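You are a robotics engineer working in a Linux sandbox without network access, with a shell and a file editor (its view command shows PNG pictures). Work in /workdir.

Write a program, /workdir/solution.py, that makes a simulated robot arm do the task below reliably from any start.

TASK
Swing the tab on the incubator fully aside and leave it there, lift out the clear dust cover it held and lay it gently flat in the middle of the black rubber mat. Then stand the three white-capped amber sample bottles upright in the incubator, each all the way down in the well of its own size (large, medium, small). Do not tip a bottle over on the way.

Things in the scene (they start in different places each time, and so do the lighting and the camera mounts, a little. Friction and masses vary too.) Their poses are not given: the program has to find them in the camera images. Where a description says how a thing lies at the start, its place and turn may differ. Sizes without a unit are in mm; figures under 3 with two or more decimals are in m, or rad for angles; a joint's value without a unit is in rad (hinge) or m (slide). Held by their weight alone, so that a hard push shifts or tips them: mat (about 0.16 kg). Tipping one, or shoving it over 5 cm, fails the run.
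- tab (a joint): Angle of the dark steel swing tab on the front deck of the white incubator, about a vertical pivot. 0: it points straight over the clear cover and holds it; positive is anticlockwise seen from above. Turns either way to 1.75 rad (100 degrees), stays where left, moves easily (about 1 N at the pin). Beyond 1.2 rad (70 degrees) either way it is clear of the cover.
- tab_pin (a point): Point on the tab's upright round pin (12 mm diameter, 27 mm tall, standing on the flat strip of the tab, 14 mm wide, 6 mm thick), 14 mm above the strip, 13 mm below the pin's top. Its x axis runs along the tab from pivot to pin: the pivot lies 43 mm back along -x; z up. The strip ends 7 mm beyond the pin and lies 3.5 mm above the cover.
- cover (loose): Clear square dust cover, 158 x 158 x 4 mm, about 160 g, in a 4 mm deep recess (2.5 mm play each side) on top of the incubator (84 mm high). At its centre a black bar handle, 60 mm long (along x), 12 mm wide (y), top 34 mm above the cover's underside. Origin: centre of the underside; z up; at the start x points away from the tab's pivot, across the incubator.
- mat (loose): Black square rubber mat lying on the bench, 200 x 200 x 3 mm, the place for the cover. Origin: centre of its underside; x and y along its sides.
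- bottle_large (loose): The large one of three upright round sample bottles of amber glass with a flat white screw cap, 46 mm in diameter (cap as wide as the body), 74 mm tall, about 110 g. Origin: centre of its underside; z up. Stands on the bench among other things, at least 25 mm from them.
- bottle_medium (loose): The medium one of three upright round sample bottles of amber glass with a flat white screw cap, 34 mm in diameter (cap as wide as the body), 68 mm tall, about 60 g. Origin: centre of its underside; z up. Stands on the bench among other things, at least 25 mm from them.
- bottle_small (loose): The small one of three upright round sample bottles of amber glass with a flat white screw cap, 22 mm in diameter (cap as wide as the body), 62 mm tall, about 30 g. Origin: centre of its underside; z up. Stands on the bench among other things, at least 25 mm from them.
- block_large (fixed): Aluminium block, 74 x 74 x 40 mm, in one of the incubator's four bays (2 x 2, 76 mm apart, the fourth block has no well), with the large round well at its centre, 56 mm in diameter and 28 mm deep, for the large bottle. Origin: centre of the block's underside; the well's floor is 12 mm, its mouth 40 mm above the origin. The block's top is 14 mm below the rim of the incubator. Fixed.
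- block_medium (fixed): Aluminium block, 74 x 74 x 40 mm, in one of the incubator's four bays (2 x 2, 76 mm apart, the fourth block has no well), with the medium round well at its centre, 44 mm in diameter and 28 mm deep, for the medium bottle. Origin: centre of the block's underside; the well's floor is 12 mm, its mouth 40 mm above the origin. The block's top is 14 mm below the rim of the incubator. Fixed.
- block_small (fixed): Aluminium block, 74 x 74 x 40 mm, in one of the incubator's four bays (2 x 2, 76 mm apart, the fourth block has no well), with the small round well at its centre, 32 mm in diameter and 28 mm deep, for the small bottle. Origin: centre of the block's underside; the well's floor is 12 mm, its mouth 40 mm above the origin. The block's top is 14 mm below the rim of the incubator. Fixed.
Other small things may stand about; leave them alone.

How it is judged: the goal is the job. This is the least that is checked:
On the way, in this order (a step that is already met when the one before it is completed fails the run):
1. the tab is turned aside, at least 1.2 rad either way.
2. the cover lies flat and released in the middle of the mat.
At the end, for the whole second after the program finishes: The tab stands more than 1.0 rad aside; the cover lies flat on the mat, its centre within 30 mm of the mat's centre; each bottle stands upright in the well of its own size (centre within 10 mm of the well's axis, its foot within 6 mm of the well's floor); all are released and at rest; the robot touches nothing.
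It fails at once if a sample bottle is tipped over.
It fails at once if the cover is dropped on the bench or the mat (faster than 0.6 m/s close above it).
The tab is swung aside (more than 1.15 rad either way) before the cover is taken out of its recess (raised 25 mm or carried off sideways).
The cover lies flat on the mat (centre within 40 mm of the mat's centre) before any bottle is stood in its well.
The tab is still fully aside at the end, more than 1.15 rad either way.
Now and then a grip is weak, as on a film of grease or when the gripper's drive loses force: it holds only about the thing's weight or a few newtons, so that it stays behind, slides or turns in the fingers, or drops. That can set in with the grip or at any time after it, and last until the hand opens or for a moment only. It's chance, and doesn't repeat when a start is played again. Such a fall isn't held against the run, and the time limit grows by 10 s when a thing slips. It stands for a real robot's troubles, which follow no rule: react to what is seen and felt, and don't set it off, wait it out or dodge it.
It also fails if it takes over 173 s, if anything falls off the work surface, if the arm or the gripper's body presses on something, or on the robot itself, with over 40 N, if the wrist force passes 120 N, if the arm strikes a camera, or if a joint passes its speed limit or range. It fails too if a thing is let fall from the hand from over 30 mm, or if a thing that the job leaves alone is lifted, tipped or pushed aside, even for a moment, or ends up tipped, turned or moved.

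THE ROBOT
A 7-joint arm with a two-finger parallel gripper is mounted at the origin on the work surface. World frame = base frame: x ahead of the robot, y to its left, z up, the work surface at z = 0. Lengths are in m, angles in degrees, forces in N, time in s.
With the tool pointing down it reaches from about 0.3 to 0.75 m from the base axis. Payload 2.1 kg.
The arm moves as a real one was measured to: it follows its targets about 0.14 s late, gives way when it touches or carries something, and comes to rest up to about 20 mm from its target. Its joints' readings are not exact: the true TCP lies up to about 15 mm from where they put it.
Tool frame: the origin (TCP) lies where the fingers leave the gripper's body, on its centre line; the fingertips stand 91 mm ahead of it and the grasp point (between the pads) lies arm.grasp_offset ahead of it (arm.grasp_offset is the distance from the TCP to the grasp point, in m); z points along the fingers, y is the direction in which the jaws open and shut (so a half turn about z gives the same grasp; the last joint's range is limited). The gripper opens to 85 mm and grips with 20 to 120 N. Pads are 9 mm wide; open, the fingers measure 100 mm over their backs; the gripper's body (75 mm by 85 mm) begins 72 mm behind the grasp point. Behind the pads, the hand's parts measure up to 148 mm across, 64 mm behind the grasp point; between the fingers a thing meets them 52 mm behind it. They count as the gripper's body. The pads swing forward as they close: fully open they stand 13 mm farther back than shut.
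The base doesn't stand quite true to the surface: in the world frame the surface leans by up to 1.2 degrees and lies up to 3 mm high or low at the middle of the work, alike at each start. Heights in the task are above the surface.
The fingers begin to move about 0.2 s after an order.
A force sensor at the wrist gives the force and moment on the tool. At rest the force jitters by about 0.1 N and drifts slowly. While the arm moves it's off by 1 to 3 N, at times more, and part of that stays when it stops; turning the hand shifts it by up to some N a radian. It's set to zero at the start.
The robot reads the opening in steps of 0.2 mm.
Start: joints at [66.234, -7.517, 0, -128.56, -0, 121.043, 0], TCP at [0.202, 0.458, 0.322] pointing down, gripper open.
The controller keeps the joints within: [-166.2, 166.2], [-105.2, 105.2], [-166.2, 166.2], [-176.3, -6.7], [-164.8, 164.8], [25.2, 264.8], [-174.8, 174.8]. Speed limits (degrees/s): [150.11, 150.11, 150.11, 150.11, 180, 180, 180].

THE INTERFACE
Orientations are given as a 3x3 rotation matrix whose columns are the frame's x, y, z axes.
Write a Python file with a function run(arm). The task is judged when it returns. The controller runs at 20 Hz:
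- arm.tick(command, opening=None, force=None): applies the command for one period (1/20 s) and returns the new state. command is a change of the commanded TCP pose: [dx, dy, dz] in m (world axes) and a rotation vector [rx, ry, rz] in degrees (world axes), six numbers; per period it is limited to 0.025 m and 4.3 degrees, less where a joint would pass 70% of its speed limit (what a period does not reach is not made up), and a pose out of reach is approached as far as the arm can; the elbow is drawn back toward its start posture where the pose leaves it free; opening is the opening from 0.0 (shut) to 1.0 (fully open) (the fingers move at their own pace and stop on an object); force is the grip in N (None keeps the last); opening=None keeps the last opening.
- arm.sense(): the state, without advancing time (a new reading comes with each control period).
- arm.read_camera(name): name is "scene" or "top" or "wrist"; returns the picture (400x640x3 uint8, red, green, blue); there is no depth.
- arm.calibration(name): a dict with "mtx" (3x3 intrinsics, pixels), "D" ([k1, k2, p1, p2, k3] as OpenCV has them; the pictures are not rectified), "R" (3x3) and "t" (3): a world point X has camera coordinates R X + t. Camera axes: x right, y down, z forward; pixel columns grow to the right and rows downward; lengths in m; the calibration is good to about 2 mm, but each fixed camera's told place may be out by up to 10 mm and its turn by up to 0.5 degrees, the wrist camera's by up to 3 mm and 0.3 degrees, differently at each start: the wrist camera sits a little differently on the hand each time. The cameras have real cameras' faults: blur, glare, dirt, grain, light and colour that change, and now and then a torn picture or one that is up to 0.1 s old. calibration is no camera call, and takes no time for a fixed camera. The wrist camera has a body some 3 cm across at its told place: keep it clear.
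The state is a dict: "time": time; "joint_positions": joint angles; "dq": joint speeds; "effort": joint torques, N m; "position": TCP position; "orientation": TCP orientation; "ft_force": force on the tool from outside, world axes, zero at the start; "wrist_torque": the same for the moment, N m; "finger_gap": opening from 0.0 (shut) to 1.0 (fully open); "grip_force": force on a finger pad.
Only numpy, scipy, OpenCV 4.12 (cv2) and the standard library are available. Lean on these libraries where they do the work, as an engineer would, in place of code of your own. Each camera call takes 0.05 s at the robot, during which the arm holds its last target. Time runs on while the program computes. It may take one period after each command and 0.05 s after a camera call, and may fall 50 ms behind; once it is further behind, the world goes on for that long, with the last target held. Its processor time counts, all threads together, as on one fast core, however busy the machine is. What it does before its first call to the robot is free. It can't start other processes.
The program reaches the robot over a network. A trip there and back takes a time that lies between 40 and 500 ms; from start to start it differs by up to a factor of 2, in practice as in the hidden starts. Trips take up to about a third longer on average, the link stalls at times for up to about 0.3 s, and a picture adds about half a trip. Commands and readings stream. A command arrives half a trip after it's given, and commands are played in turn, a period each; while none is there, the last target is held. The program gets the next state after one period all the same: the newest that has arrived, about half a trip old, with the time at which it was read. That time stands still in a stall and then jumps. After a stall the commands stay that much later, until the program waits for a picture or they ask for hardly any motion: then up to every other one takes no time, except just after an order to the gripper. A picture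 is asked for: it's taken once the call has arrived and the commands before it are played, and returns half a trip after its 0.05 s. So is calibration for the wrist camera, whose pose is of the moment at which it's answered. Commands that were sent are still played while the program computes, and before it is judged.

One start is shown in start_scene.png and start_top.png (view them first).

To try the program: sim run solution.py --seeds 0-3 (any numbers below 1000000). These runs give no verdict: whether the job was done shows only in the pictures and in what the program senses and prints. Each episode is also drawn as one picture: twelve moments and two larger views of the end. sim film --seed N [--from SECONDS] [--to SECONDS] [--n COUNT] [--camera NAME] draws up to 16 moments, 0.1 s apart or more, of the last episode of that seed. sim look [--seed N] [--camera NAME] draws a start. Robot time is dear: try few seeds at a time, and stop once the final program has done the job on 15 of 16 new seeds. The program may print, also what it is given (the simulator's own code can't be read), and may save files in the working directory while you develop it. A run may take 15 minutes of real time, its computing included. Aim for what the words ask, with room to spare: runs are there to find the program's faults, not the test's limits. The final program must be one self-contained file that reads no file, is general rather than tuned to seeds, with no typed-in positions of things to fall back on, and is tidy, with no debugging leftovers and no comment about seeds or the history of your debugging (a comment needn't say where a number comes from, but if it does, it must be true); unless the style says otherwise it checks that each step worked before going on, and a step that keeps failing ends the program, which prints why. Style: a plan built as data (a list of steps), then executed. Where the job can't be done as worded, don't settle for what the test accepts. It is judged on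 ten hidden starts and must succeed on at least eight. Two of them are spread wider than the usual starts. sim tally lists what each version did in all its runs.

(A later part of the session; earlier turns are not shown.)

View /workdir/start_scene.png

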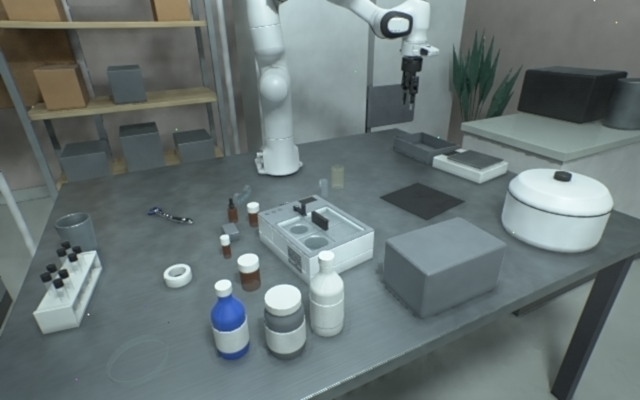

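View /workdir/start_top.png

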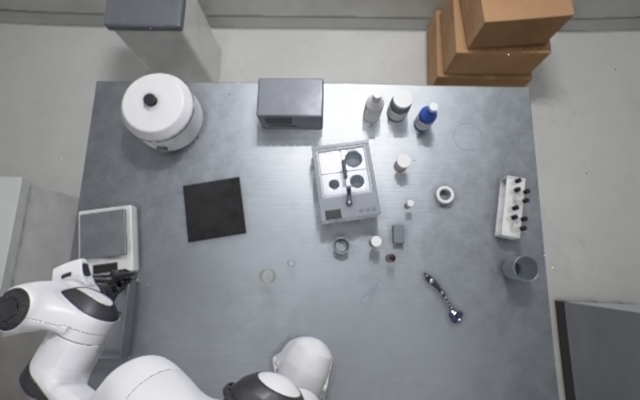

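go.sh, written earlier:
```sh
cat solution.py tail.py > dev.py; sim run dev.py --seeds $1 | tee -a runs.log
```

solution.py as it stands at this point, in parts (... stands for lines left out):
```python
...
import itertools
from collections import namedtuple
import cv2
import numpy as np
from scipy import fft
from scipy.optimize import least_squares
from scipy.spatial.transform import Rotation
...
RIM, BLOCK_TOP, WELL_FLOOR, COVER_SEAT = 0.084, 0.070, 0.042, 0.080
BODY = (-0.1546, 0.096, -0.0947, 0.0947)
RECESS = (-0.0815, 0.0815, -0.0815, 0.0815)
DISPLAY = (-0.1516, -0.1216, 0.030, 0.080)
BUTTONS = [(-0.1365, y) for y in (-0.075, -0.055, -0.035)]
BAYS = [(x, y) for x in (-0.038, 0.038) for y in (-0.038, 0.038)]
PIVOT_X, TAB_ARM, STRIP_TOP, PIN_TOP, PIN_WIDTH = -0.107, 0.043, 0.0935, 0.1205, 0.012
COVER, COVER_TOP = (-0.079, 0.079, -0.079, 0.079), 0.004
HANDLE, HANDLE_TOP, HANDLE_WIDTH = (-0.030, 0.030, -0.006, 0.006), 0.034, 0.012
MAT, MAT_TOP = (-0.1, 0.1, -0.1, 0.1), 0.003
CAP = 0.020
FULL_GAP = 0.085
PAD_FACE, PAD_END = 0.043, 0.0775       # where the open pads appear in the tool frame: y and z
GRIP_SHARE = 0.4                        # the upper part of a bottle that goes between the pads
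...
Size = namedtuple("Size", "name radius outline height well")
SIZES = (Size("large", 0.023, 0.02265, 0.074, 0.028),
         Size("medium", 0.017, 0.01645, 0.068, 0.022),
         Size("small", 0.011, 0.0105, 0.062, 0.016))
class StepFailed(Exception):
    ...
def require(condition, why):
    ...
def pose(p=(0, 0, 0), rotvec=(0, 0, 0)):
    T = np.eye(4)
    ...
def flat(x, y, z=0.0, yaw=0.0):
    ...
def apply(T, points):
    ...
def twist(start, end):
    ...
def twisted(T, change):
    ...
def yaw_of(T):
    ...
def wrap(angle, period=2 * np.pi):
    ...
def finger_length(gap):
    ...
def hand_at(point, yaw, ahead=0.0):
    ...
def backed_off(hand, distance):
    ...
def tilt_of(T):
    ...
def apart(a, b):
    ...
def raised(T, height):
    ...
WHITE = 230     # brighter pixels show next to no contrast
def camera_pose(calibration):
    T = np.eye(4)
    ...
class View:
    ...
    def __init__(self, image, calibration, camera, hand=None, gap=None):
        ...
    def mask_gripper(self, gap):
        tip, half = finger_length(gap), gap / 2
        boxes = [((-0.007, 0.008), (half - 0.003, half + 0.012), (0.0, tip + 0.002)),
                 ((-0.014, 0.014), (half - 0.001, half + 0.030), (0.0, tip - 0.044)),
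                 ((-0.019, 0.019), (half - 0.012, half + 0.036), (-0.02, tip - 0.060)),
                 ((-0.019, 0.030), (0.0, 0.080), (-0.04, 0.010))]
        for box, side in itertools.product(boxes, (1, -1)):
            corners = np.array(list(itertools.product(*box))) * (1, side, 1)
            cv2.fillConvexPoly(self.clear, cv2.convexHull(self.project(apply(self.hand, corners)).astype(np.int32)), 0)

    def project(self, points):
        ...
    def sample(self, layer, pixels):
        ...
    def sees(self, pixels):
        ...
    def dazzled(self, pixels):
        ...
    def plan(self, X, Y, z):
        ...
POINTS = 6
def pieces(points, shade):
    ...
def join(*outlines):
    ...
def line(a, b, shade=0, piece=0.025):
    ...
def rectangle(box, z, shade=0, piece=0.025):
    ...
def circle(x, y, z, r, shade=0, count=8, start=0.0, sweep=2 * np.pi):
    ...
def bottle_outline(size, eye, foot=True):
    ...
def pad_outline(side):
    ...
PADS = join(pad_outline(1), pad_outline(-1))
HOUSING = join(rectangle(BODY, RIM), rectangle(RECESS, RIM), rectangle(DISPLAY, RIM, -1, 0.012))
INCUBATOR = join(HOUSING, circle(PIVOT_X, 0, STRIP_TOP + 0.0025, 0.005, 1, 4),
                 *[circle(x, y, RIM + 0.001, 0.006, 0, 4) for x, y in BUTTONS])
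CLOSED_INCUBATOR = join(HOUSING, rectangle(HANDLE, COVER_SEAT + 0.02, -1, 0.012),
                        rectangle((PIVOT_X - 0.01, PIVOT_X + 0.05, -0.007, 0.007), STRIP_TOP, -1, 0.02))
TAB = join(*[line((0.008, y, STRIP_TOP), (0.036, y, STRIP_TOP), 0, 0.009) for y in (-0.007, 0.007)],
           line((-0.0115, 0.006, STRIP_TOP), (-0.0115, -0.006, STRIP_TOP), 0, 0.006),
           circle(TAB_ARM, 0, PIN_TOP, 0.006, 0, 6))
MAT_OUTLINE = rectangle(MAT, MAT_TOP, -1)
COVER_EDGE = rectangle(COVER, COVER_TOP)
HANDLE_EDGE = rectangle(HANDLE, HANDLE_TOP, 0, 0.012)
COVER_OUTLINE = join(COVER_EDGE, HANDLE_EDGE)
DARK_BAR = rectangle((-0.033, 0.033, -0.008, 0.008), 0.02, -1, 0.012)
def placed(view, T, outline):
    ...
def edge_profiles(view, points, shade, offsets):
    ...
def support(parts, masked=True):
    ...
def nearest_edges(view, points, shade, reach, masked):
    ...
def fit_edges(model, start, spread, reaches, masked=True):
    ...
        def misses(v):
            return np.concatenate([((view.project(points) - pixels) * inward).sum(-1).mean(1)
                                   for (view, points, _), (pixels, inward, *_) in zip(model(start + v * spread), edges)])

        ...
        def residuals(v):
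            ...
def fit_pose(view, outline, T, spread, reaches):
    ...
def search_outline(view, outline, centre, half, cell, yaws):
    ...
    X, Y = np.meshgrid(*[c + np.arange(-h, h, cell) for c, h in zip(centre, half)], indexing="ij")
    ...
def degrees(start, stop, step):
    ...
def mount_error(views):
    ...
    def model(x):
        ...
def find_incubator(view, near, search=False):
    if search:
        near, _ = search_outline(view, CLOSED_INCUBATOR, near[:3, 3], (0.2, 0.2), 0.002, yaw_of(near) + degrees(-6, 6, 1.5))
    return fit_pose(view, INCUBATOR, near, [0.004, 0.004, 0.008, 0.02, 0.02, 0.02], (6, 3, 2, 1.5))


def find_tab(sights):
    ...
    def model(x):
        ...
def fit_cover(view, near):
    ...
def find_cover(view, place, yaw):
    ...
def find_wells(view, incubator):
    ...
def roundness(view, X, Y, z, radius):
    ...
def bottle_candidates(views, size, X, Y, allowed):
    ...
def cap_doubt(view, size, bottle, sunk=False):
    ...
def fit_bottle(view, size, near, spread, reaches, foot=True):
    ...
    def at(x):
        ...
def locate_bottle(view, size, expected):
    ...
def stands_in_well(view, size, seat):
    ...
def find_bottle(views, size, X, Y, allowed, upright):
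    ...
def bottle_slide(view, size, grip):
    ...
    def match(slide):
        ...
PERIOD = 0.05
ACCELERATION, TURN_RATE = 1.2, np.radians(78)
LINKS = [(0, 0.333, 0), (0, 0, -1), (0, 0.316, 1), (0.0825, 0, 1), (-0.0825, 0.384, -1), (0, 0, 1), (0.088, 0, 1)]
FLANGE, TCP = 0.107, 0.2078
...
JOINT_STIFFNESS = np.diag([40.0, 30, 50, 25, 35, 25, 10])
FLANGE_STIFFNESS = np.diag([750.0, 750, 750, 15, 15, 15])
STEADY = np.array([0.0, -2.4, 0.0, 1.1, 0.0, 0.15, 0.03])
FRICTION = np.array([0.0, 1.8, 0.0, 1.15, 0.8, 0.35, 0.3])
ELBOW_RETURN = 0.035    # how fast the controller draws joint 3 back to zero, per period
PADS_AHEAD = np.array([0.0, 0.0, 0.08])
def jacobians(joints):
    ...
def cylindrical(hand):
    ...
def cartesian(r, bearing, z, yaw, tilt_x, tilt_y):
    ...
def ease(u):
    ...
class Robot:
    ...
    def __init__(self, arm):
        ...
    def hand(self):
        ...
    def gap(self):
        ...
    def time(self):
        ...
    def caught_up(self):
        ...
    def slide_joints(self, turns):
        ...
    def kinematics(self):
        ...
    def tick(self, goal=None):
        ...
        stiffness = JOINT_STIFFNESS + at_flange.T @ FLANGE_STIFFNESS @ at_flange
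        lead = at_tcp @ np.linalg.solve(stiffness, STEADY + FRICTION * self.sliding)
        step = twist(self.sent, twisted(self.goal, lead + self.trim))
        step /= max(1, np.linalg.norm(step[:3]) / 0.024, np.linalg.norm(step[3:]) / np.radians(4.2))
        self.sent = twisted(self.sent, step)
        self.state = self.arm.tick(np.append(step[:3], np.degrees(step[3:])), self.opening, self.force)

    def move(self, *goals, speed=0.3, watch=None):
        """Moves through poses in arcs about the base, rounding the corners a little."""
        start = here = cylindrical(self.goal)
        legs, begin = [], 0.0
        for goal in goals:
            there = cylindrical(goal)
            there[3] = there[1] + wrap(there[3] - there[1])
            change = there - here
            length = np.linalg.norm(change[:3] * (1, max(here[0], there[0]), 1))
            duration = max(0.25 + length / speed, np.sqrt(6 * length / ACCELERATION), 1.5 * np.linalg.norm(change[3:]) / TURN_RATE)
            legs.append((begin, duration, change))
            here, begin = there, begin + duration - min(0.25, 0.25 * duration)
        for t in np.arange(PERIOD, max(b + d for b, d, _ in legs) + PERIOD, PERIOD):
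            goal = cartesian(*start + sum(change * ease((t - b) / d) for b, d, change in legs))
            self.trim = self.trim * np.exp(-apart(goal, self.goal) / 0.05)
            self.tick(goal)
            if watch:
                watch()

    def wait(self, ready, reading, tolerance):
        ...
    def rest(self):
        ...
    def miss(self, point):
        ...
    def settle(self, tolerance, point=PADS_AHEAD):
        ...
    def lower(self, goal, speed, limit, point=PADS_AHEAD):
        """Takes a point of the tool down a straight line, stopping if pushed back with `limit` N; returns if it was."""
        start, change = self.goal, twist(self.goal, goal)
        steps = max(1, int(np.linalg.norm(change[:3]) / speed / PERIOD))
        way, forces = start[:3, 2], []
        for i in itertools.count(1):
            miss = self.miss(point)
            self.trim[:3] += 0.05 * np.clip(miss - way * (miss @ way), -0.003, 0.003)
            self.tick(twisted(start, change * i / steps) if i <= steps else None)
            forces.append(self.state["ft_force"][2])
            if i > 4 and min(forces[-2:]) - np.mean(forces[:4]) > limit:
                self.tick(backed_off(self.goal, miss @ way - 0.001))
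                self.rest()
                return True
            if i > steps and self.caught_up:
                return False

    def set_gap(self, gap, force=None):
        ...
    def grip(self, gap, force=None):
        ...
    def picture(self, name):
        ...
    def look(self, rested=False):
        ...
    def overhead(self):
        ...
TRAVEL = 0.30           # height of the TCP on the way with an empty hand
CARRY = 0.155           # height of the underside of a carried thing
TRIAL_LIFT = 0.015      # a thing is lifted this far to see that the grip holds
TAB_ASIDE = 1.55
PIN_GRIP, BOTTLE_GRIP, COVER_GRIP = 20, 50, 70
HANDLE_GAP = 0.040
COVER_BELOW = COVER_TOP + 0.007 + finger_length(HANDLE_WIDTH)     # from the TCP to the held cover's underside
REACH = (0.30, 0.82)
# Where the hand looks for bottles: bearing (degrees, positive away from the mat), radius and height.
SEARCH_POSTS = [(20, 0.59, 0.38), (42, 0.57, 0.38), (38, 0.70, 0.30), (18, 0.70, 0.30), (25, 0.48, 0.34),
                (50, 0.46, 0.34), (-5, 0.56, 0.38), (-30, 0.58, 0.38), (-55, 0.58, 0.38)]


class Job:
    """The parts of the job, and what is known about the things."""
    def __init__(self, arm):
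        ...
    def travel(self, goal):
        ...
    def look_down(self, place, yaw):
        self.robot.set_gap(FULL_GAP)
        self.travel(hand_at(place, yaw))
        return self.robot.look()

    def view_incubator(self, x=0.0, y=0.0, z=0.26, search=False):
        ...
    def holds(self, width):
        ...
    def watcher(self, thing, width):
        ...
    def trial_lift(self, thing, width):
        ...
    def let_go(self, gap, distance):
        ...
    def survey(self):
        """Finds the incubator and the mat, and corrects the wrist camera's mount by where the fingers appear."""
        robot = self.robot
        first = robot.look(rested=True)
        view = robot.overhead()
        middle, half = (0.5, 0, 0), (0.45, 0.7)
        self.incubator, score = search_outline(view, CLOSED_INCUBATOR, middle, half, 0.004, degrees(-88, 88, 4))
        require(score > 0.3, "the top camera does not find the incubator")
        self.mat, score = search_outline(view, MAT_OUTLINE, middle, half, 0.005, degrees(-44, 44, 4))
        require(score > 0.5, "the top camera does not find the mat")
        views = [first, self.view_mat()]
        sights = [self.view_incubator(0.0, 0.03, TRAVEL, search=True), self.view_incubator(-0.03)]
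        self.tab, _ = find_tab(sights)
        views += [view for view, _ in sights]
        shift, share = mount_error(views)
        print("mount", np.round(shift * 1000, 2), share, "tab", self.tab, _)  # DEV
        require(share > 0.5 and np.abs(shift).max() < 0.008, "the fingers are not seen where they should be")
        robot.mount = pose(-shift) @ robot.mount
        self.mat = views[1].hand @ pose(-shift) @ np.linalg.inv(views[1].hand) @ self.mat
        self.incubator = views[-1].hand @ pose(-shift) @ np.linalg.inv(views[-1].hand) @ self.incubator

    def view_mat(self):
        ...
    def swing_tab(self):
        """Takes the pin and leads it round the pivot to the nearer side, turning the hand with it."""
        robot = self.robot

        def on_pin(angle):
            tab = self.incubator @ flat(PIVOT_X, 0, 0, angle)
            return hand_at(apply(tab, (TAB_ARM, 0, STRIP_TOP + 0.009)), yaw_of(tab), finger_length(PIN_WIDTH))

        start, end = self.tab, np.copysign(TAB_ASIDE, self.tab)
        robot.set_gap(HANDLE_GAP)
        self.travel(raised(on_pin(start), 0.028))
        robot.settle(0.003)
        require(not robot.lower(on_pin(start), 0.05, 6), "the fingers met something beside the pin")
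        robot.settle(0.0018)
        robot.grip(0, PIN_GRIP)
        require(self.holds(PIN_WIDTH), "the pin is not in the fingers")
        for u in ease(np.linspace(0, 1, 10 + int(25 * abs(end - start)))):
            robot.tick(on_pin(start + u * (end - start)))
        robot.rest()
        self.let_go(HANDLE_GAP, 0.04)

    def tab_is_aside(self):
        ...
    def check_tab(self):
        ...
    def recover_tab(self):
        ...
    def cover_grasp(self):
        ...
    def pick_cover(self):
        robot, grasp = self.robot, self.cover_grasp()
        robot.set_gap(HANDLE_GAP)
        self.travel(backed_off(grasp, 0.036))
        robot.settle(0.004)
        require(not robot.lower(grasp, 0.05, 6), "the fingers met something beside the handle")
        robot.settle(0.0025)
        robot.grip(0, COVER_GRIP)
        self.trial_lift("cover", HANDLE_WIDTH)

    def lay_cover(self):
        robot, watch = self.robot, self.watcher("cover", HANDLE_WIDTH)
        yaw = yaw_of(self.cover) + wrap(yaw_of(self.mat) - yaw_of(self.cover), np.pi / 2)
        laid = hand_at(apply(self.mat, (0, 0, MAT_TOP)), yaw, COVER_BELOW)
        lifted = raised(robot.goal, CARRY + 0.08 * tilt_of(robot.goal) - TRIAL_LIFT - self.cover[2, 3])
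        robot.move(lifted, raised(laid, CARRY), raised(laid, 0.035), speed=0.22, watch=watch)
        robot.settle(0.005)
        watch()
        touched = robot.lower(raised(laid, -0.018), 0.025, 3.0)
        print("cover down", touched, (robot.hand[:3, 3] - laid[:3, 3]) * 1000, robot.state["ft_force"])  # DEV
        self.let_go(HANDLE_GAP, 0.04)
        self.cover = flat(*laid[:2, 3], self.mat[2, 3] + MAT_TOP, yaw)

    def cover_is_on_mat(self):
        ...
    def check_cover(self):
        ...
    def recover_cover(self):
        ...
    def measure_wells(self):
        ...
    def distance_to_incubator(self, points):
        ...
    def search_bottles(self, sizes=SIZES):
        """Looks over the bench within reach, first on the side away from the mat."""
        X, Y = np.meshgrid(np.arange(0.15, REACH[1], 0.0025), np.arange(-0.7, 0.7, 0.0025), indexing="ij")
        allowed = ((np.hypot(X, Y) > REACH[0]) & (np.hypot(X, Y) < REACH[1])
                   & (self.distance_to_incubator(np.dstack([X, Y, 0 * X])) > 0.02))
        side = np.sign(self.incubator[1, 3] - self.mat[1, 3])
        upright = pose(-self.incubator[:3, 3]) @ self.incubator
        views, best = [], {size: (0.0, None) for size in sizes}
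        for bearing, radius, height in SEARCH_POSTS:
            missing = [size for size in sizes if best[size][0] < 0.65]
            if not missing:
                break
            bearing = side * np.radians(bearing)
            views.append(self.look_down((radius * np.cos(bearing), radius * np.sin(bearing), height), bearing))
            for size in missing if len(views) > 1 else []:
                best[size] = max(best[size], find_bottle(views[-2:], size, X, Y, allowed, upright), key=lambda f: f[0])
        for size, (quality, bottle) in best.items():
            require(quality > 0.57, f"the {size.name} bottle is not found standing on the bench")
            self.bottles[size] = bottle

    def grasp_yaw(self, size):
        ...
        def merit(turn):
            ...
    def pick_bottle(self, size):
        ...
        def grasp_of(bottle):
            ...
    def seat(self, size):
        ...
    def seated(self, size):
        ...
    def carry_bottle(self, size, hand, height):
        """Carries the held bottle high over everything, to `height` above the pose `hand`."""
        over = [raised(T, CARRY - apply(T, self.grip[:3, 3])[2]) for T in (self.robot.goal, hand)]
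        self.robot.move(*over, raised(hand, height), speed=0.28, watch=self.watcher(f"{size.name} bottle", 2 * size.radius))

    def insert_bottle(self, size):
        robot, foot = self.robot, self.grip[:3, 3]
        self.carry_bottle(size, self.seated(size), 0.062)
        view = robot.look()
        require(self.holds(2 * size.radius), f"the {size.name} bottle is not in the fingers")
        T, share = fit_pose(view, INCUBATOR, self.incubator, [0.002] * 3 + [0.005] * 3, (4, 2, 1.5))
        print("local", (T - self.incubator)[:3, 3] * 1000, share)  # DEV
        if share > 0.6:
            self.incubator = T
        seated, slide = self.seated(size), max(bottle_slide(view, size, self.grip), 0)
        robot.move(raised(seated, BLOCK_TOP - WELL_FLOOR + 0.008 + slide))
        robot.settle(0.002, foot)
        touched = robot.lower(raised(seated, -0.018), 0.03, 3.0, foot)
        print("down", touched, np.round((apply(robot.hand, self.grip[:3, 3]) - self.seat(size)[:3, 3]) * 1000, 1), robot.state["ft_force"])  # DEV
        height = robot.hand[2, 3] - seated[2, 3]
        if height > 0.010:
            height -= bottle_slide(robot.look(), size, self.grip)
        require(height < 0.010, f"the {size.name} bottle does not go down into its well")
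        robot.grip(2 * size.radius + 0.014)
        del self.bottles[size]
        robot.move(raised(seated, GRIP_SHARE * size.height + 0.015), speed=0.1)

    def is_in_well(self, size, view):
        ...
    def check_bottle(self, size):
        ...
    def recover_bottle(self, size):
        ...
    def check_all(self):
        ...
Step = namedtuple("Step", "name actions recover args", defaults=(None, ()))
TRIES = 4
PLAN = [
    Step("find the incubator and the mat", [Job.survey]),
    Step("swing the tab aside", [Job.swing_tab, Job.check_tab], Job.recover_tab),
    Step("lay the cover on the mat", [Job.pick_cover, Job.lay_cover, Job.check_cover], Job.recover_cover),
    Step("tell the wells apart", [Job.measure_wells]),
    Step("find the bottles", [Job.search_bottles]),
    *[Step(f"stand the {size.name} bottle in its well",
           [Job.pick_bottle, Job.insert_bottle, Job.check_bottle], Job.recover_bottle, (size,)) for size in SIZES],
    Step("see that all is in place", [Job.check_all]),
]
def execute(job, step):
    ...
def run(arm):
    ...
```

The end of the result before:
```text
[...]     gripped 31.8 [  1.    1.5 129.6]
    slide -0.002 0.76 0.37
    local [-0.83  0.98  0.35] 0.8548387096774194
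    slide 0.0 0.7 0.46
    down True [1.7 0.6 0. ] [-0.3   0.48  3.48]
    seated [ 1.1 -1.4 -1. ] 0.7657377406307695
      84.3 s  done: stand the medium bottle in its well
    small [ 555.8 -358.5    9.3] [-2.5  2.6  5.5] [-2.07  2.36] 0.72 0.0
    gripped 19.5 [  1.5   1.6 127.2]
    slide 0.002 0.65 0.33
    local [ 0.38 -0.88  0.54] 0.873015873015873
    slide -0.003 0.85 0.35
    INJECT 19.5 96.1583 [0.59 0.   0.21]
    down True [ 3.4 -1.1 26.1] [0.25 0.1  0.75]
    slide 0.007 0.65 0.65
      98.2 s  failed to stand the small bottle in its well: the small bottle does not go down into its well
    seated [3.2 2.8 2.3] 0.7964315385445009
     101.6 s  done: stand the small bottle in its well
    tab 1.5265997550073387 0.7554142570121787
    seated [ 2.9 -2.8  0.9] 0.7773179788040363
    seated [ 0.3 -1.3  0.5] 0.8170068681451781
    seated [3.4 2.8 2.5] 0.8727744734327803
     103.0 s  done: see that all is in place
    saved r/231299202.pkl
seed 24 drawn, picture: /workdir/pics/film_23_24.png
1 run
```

```bash
cd /workdir && python - <<'E'
s=open('solution.py').read()
def rep(a,b,n=1):
    global s
    assert s.count(a)==n,(a,s.count(a))
    s=s.replace(a,b)
rep('''        self.robot.set_gap(FULL_GAP)
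        self.travel(hand_at(place, yaw))
''','''        """A picture with the open hand at `place`, or as near to it as the arm reaches with ease."""
        inward = min(1, EASY_REACH / np.hypot(*place[:2]))
        self.robot.set_gap(FULL_GAP)
        self.travel(hand_at(np.multiply(place, (inward, inward, 1)), yaw))
''')
rep("REACH = (0.30, 0.82)\n","EASY_REACH = 0.74\nSEARCH_RADII = (0.28, 0.82)\n")
rep('''        X, Y = np.meshgrid(np.arange(0.15, REACH[1], 0.0025), np.arange(-0.7, 0.7, 0.0025), indexing="ij")
        allowed = ((np.hypot(X, Y) > REACH[0]) & (np.hypot(X, Y) < REACH[1])
''','''        near, far = SEARCH_RADII
        X, Y = np.meshgrid(np.arange(0.15, far, 0.0025), np.arange(-0.7, 0.7, 0.0025), indexing="ij")
        allowed = ((np.hypot(X, Y) > near) & (np.hypot(X, Y) < far)
''')
rep('''        middle, half = (0.5, 0, 0), (0.45, 0.7)
''','''        middle, half = (0.5, 0, 0), (0.45, 0.7)     # the whole bench in front of the robot
''')
rep('''    def move(self, *goals, speed=0.3, watch=None):''','''    def move(self, *goals, speed=0.3, watch=None):''')
rep('''            duration = max(0.25 + length / speed, np.sqrt(6 * length / ACCELERATION), 1.5 * np.linalg.norm(change[3:]) / TURN_RATE)
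''','''            duration = max(0.25 + length / speed, np.sqrt(6 * length / ACCELERATION),
                           1.5 * np.linalg.norm(change[3:]) / TURN_RATE)
''')
rep('''            return np.concatenate([((view.project(points) - pixels) * inward).sum(-1).mean(1)
                                   for (view, points, _), (pixels, inward, *_) in zip(model(start + v * spread), edges)])
''','''            parts = zip(model(start + v * spread), edges)
            return np.concatenate([((view.project(points) - pixels) * inward).sum(-1).mean(1)
                                   for (view, points, _), (pixels, inward, *_) in parts])
''')
rep('''        near, _ = search_outline(view, CLOSED_INCUBATOR, near[:3, 3], (0.2, 0.2), 0.002, yaw_of(near) + degrees(-6, 6, 1.5))
''','''        yaws = yaw_of(near) + degrees(-6, 6, 1.5)
        near, _ = search_outline(view, CLOSED_INCUBATOR, near[:3, 3], (0.2, 0.2), 0.002, yaws)
''')
rep('''        self.robot.move(*over, raised(hand, height), speed=0.28, watch=self.watcher(f"{size.name} bottle", 2 * size.radius))
''','''        watch = self.watcher(f"{size.name} bottle", 2 * size.radius)
        self.robot.move(*over, raised(hand, height), speed=0.28, watch=watch)
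''')
rep('''        """Takes a point of the tool down a straight line, stopping if pushed back with `limit` N; returns if it was."""''',
'''        """Takes a point of the tool down a straight line; stops and returns True if pushed back with `limit` N."""''')
rep('''            corners = np.array(list(itertools.product(*box))) * (1, side, 1)
            cv2.fillConvexPoly(self.clear, cv2.convexHull(self.project(apply(self.hand, corners)).astype(np.int32)), 0)
''','''            corners = apply(self.hand, np.array(list(itertools.product(*box))) * (1, side, 1))
            cv2.fillConvexPoly(self.clear, cv2.convexHull(self.project(corners).astype(np.int32)), 0)
''')
open('full.py','w').write(s)
s=''.join(l for l in s.splitlines(True) if not l.rstrip().endswith('# DEV'))
rep("touched = robot.lower","robot.lower",2)
open('solution.py','w').write(s)
E
sed -i 's/cat solution.py tail.py/cat full.py tail.py/' go.sh
awk 'length>120{print FILENAME": "FNR": "length}' solution.py; grep -n "DEV\|print\|seed" solution.py; python -m pyflakes solution.py 2>&1 | head; python - <<'E'
import re,ast
s=open('/workdir/solution.py').read(); t=ast.parse(s)
names=set(re.findall(r'^\s*(?:def|class) (\w+)',s,re.M))|{n.id for n in ast.walk(t) if isinstance(n,ast.Name) and isinstance(n.ctx,ast.Store)}
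print([n for n in names if len(re.findall(r'\b'+n+r'\b',s))<2])
for f in ast.walk(t):
    if isinstance(f,ast.FunctionDef):
        st={n.id for n in ast.walk(f) if isinstance(n,ast.Name) and isinstance(n.ctx,ast.Store)}; ld={n.id for n in ast.walk(f) if isinstance(n,ast.Name) and isinstance(n.ctx,ast.Load)}
        if st-ld-{'_'}: print(f.name,st-ld)
E
sim run solution.py --seeds 300-303
```

```text
solution.py: 397: 122
1069:            print(f"{job.robot.time:6.1f} s  failed to {step.name}: {why}")
1078:            print(f"Stopped: could not {step.name}: {why}.")
1080:        print(f"{job.robot.time:6.1f} s  done: {step.name}")
[]
seed 300: ran (103.07 s, 1.6 s of it while the program computed)
  peaks (forces smoothed over 0.04 s; joint_speed as a share of its limit): {'wrist_N': 8.13, 'joint_speed': 0.41}
  printed:
       7.8 s  done: find the incubator and the mat
      18.4 s  done: swing the tab aside
      31.8 s  done: lay the cover on the mat
      35.0 s  done: tell the wells apart
      40.1 s  done: find the bottles
      47.7 s  failed to stand the large bottle in its well: the large bottle is held too weakly to be carried
      65.0 s  done: stand the large bottle in its well
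      81.3 s  done: stand the medium bottle in its well
      99.5 s  done: stand the small bottle in its well
     101.7 s  done: see that all is in place
seed 301: ran (100.0 s, 1.29 s of it while the program computed)
  peaks (forces smoothed over 0.04 s; joint_speed as a share of its limit): {'wrist_N': 11.05, 'joint_speed': 0.42}
  printed:
       7.9 s  done: find the incubator and the mat
      18.6 s  done: swing the tab aside
      32.9 s  done: lay the cover on the mat
      36.0 s  done: tell the wells apart
      41.2 s  done: find the bottles
      60.1 s  done: stand the large bottle in its well
      78.3 s  done: stand the medium bottle in its well
      96.4 s  done: stand the small bottle in its well
      98.6 s  done: see that all is in place
seed 302: ran (97.83 s, 1.84 s of it while the program computed)
  peaks (forces smoothed over 0.04 s; joint_speed as a share of its limit): {'wrist_N': 7.89, 'joint_speed': 0.39}
  printed:
       7.9 s  done: find the incubator and the mat
      18.4 s  done: swing the tab aside
      32.5 s  done: lay the cover on the mat
      36.4 s  done: tell the wells apart
      41.3 s  done: find the bottles
      58.9 s  done: stand the large bottle in its well
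      76.4 s  done: stand the medium bottle in its well
      94.4 s  done: stand the small bottle in its well
      96.5 s  done: see that all is in place
seed 303: ran (102.34 s, 2.1 s of it while the program computed)
  peaks (forces smoothed over 0.04 s; joint_speed as a share of its limit): {'wrist_N': 11.28, 'joint_speed': 0.4}
  printed:
       7.2 s  done: find the incubator and the mat
      17.6 s  done: swing the tab aside
      30.3 s  done: lay the cover on the mat
      33.2 s  done: tell the wells apart
      40.7 s  done: find the bottles
      58.6 s  done: stand the large bottle in its well
      74.2 s  done: stand the medium bottle in its well
      81.8 s  failed to stand the small bottle in its well: the small bottle is held too weakly to be carried
      99.1 s  done: stand the small bottle in its well
     101.0 s  done: see that all is in place
seed 300 drawn, picture: /workdir/pics/film_27_300.png
seed 301 drawn, picture: /workdir/pics/film_27_301.png
seed 302 drawn, picture: /workdir/pics/film_27_302.png
seed 303 drawn, picture: /workdir/pics/film_27_303.png
4 run
```

View /workdir/pics/film_27_300.png

```bash
cd /workdir && sed -n 397p solution.py; python -c "
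import cv2; print(cv2.imread('pics/film_27_300.png').shape)"
```

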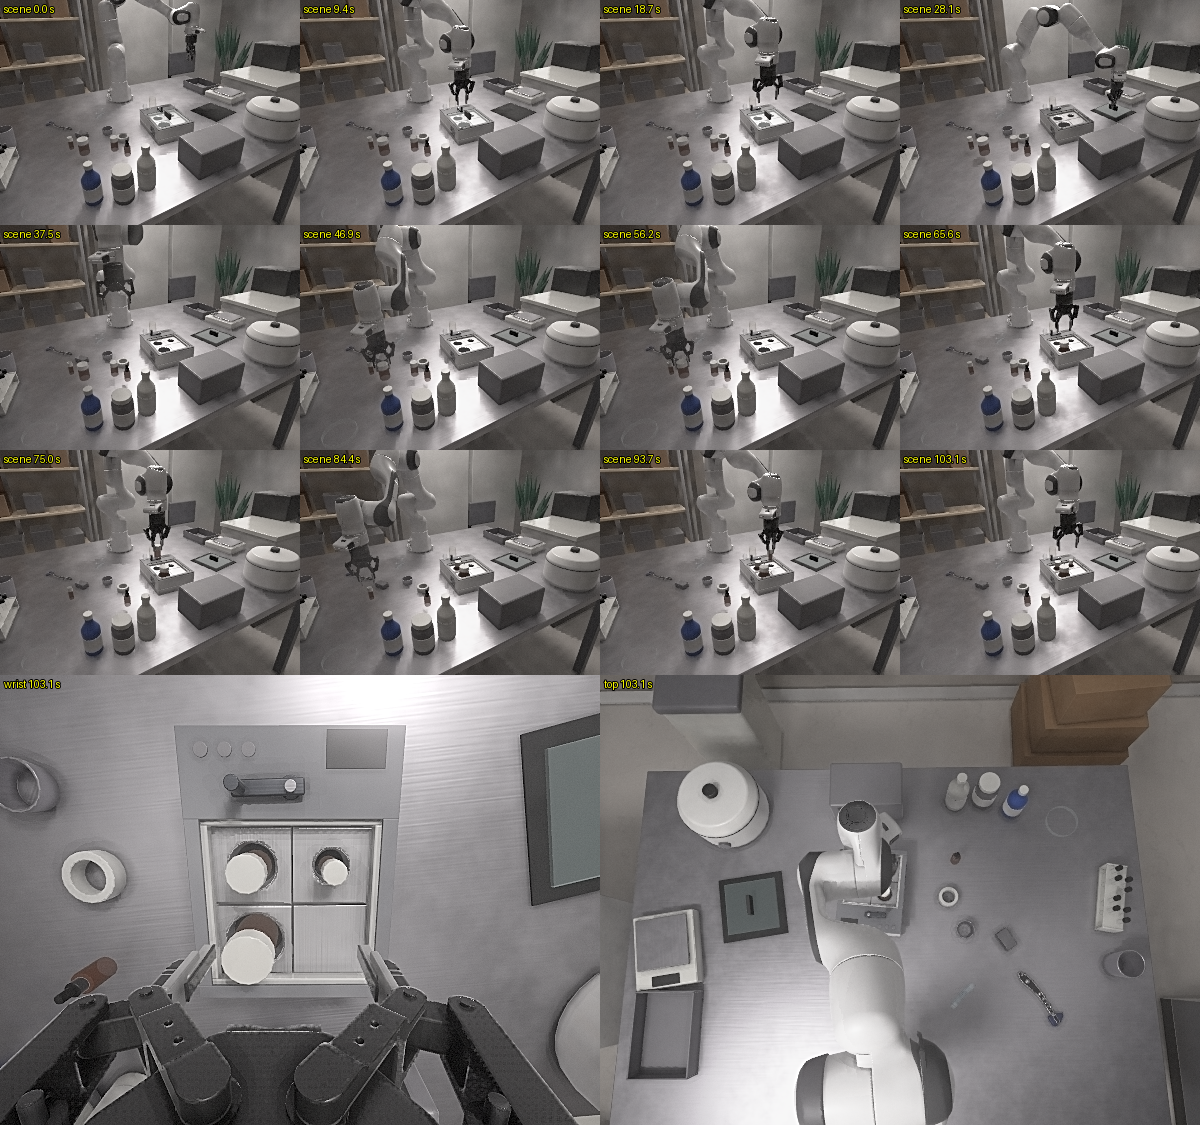

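```text
                              (RIM / 2, DARK_BAR, [(0.55, 0), (-0.55, 0), (0.35, 0), (-0.35, 0), (0, 0.55), (0, -0.55)])):
(1125, 1200, 3)
```

```bash
cd /workdir && sim run solution.py --seeds 304-307 | grep -v 'done: [^s]\|done: s[wt]'; cat > ends.py <<'E'
import sys,glob,cv2,numpy as np
ims=[]
for s in sys.argv[1:]:
    im=cv2.imread(sorted(glob.glob(f'pics/film_*_{s}.png'))[-1])[675:].copy(); cv2.putText(im,s,(5,45),0,0.9,(0,0,255),2); ims.append(cv2.resize(im,None,fx=0.8,fy=0.8,interpolation=cv2.INTER_AREA))
if len(ims)%2: ims.append(0*ims[0])
cv2.imwrite('m.png',np.vstack([np.hstack(ims[i:i+2]) for i in range(0,len(ims),2)]))
E
python ends.py 301 302 303 304 305 306 307; sim tally | tail -3
```

View /workdir/m.png

```text
seed 304: ran (99.48 s, 1.35 s of it while the program computed)
  peaks (forces smoothed over 0.04 s; joint_speed as a share of its limit): {'wrist_N': 12.4, 'joint_speed': 0.41}
  printed:
      98.1 s  done: see that all is in place
seed 305: ran (91.99 s, 1.59 s of it while the program computed)
  peaks (forces smoothed over 0.04 s; joint_speed as a share of its limit): {'wrist_N': 12.39, 'joint_speed': 0.41}
  printed:
      90.6 s  done: see that all is in place
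seed 306: ran (112.42 s, 1.3 s of it while the program computed)
  peaks (forces smoothed over 0.04 s; joint_speed as a share of its limit): {'wrist_N': 10.0, 'joint_speed': 0.43}
  printed:
      23.8 s  failed to lay the cover on the mat: the cover is held too weakly to be carried
      92.5 s  failed to stand the small bottle in its well: the small bottle is held too weakly to be carried
     111.0 s  done: see that all is in place
seed 307: ran (95.3 s, 1.28 s of it while the program computed)
  peaks (forces smoothed over 0.04 s; joint_speed as a share of its limit): {'wrist_N': 7.76, 'joint_speed': 0.4}
  printed:
      93.9 s  done: see that all is in place
seed 304 drawn, picture: /workdir/pics/film_31_304.png
seed 305 drawn, picture: /workdir/pics/film_31_305.png
seed 306 drawn, picture: /workdir/pics/film_31_306.png
seed 307 drawn, picture: /workdir/pics/film_31_307.png
4 run
version 11, dev.py: 2 runs, on seeds 22-23; peak wrist force 10 N, highest fall 0 mm, largest shift of a thing to be left alone 0 mm
version 12, inj_24.py: 1 runs, on seeds 24; peak wrist force 10 N, highest fall 18 mm, largest shift of a thing to be left alone 0 mm
version 13, solution.py as it stands: 8 runs, on seeds 300-307; peak wrist force 12 N, highest fall 0 mm, largest shift of a thing to be left alone 0 mm
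```

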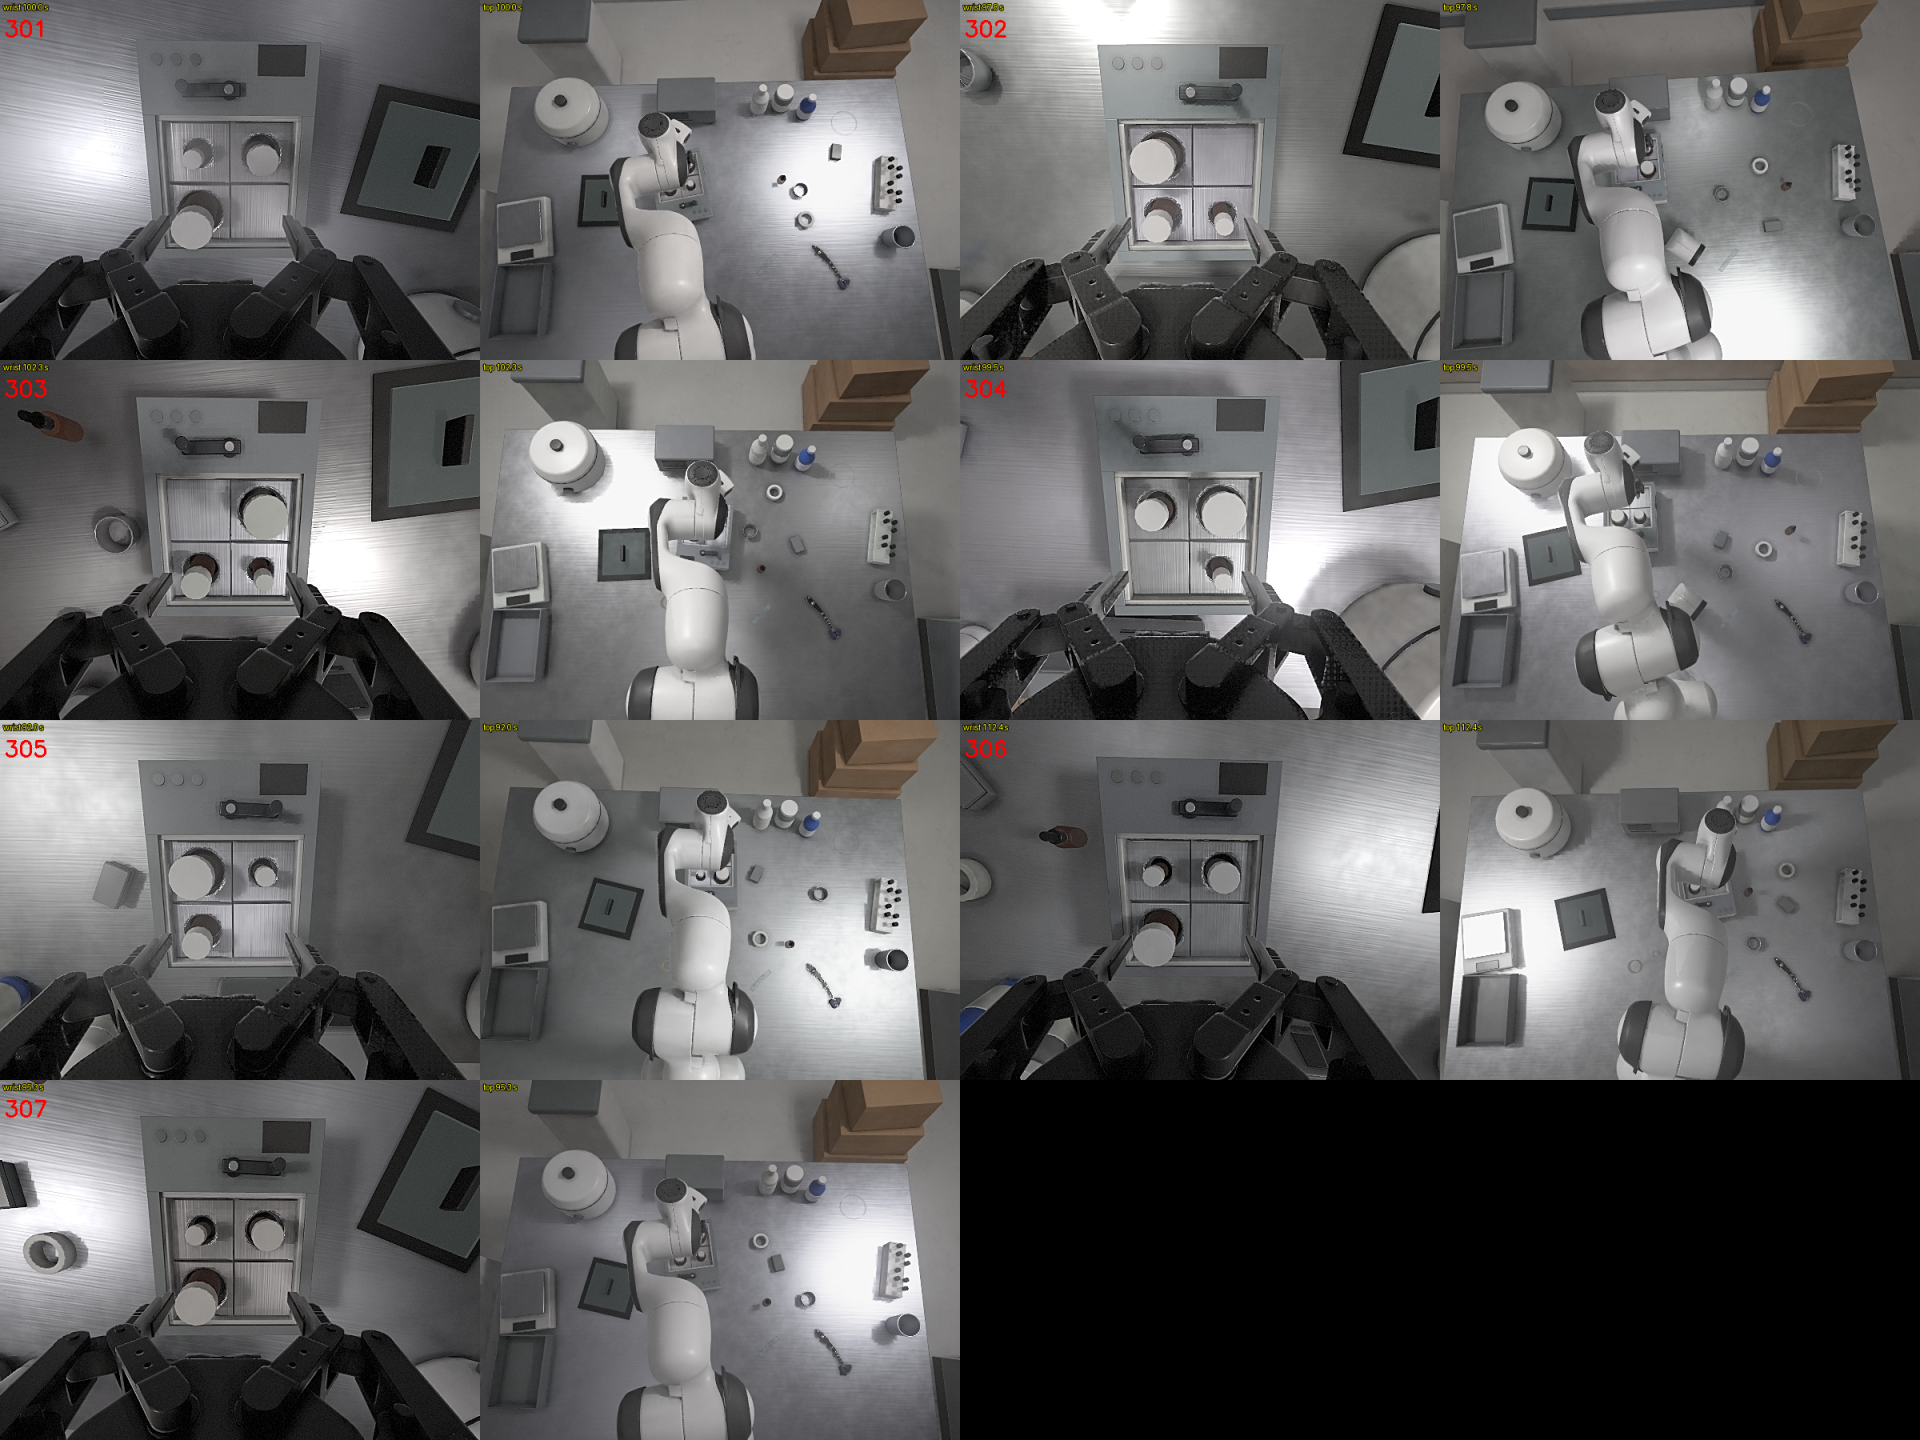

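```bash
cd /workdir && sim run solution.py --seeds 308-311 | grep -v 'done: [^s]\|done: s[wt]'
```

```text
seed 308: ran (101.88 s, 1.58 s of it while the program computed)
  peaks (forces smoothed over 0.04 s; joint_speed as a share of its limit): {'wrist_N': 8.95, 'joint_speed': 0.39}
  printed:
     100.5 s  done: see that all is in place
seed 309: ran (94.14 s, 1.54 s of it while the program computed)
  peaks (forces smoothed over 0.04 s; joint_speed as a share of its limit): {'wrist_N': 9.81, 'joint_speed': 0.41}
  printed:
      92.8 s  done: see that all is in place
seed 310: ran (96.58 s, 1.41 s of it while the program computed)
  peaks (forces smoothed over 0.04 s; joint_speed as a share of its limit): {'wrist_N': 7.31, 'joint_speed': 0.39}
  printed:
      95.2 s  done: see that all is in place
seed 311: ran (101.28 s, 1.52 s of it while the program computed)
  peaks (forces smoothed over 0.04 s; joint_speed as a share of its limit): {'wrist_N': 8.91, 'joint_speed': 0.39}
  printed:
      80.4 s  failed to stand the small bottle in its well: the small bottle is held too weakly to be carried
      99.9 s  done: see that all is in place
seed 308 drawn, picture: /workdir/pics/film_35_308.png
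seed 309 drawn, picture: /workdir/pics/film_35_309.png
seed 310 drawn, picture: /workdir/pics/film_35_310.png
seed 311 drawn, picture: /workdir/pics/film_35_311.png
4 run
```

```bash
cd /workdir && sim run solution.py --seeds 312-315 | grep -v 'done: [^s]\|done: s[wt]'; python ends.py 308 309 310 311 312 313 314 315; sim tally | tail -1
```

View /workdir/m.png

```text
seed 312: ran (105.5 s, 1.23 s of it while the program computed)
  peaks (forces smoothed over 0.04 s; joint_speed as a share of its limit): {'wrist_N': 15.5, 'joint_speed': 0.42}
  printed:
      66.3 s  failed to stand the medium bottle in its well: the medium bottle is held too weakly to be carried
     104.1 s  done: see that all is in place
seed 313: ran (93.75 s, 1.38 s of it while the program computed)
  peaks (forces smoothed over 0.04 s; joint_speed as a share of its limit): {'wrist_N': 8.52, 'joint_speed': 0.4}
  printed:
      92.4 s  done: see that all is in place
seed 314: ran (97.85 s, 1.45 s of it while the program computed)
  peaks (forces smoothed over 0.04 s; joint_speed as a share of its limit): {'wrist_N': 9.73, 'joint_speed': 0.4}
  printed:
      96.5 s  done: see that all is in place
seed 315: ran (99.14 s, 1.29 s of it while the program computed)
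  peaks (forces smoothed over 0.04 s; joint_speed as a share of its limit): {'wrist_N': 14.99, 'joint_speed': 0.41}
  printed:
      97.8 s  done: see that all is in place
seed 312 drawn, picture: /workdir/pics/film_39_312.png
seed 313 drawn, picture: /workdir/pics/film_39_313.png
seed 314 drawn, picture: /workdir/pics/film_39_314.png
seed 315 drawn, picture: /workdir/pics/film_39_315.png
4 run
version 13, solution.py as it stands: 16 runs, on seeds 300-315; peak wrist force 16 N, highest fall 0 mm, largest shift of a thing to be left alone 0 mm
```

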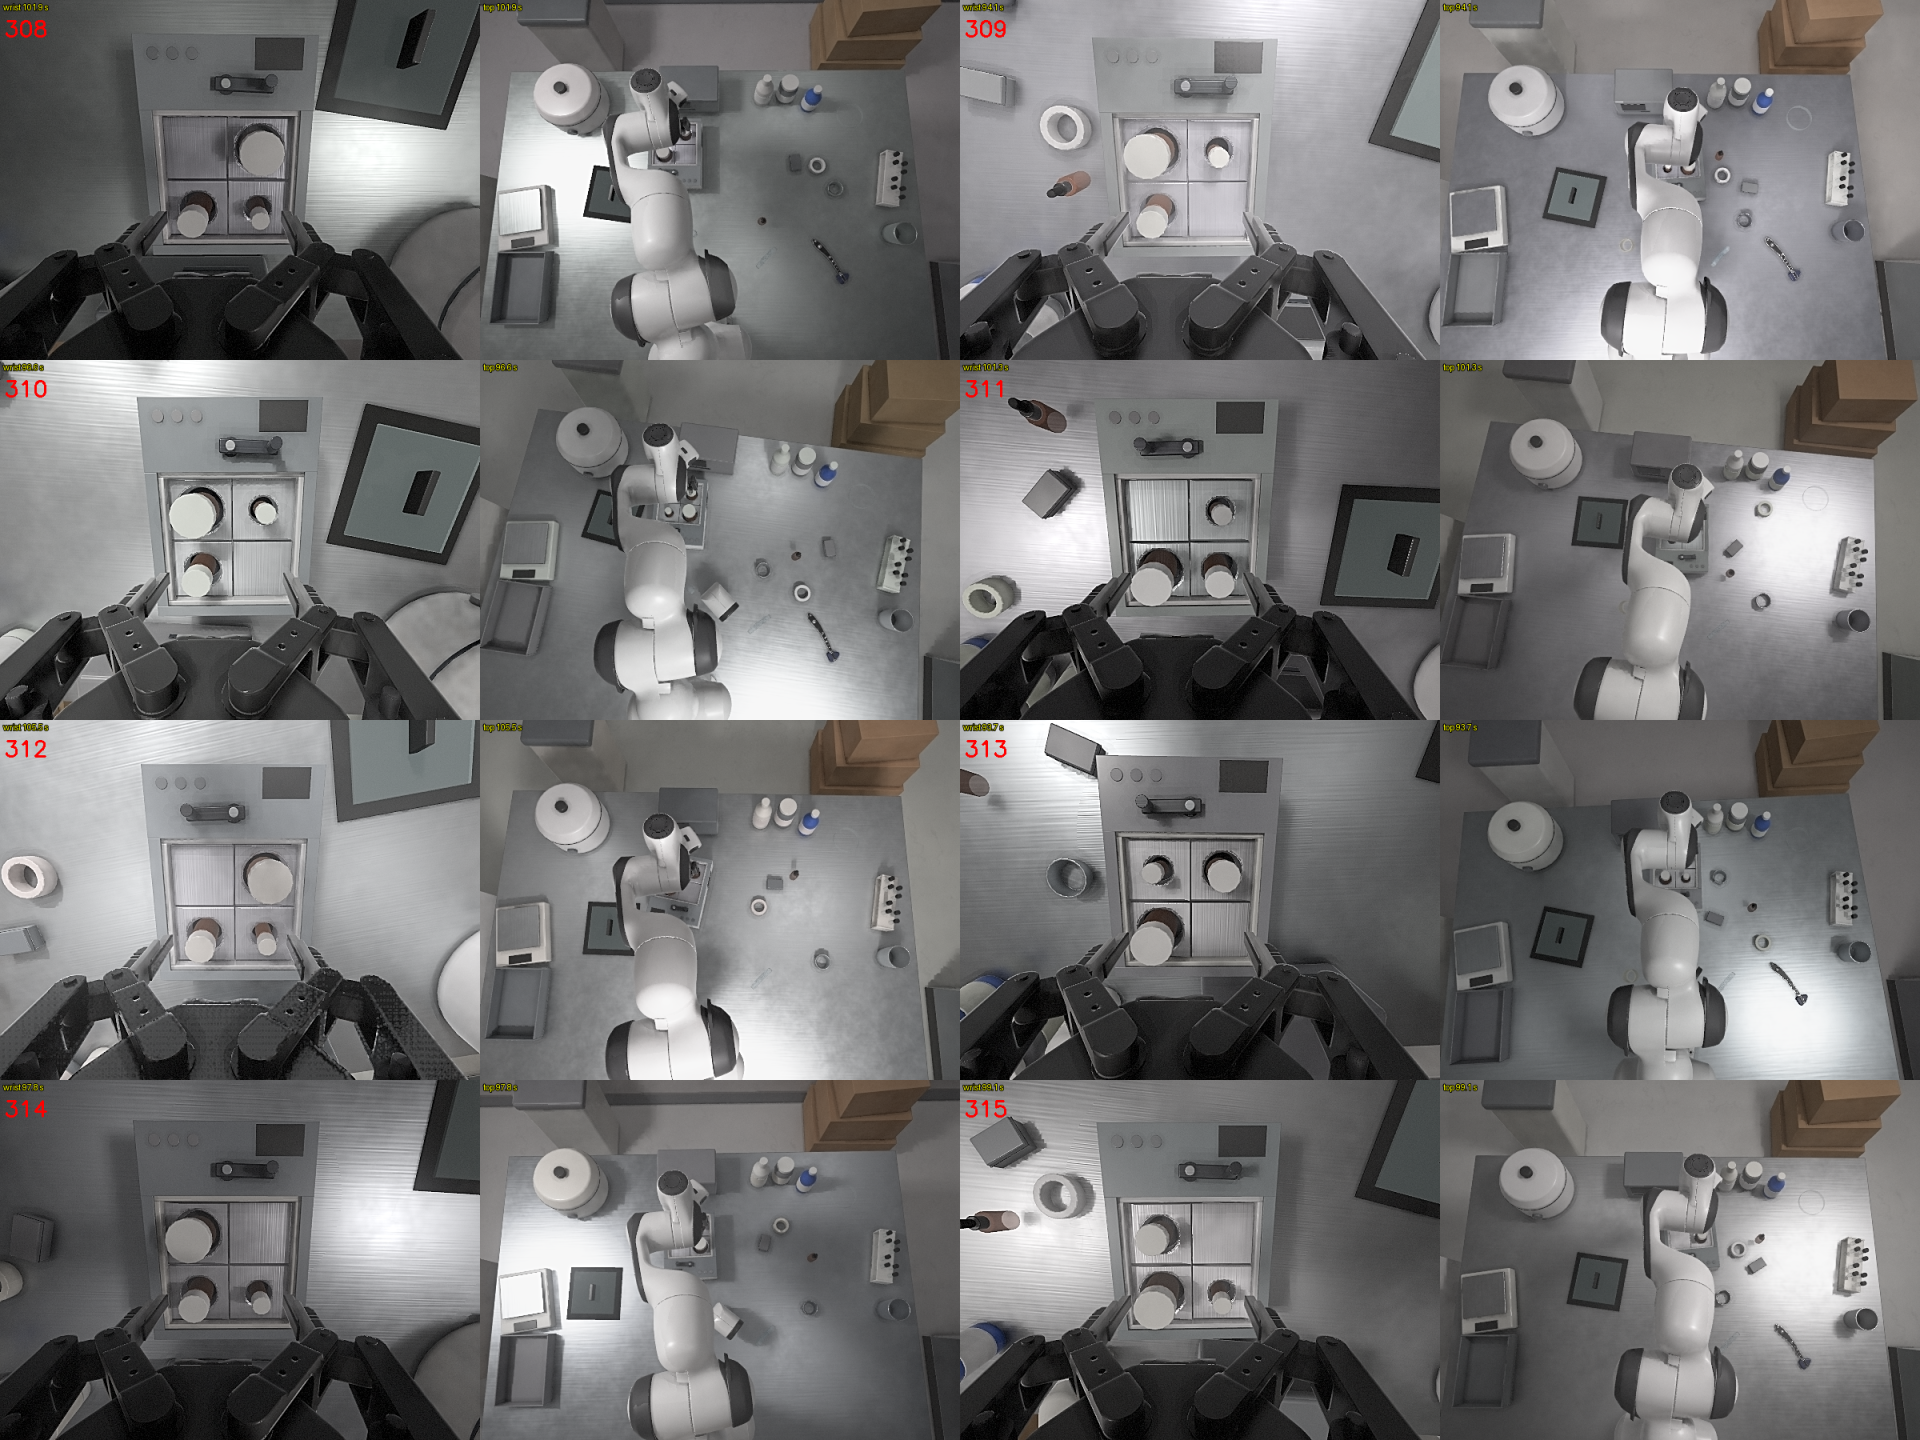

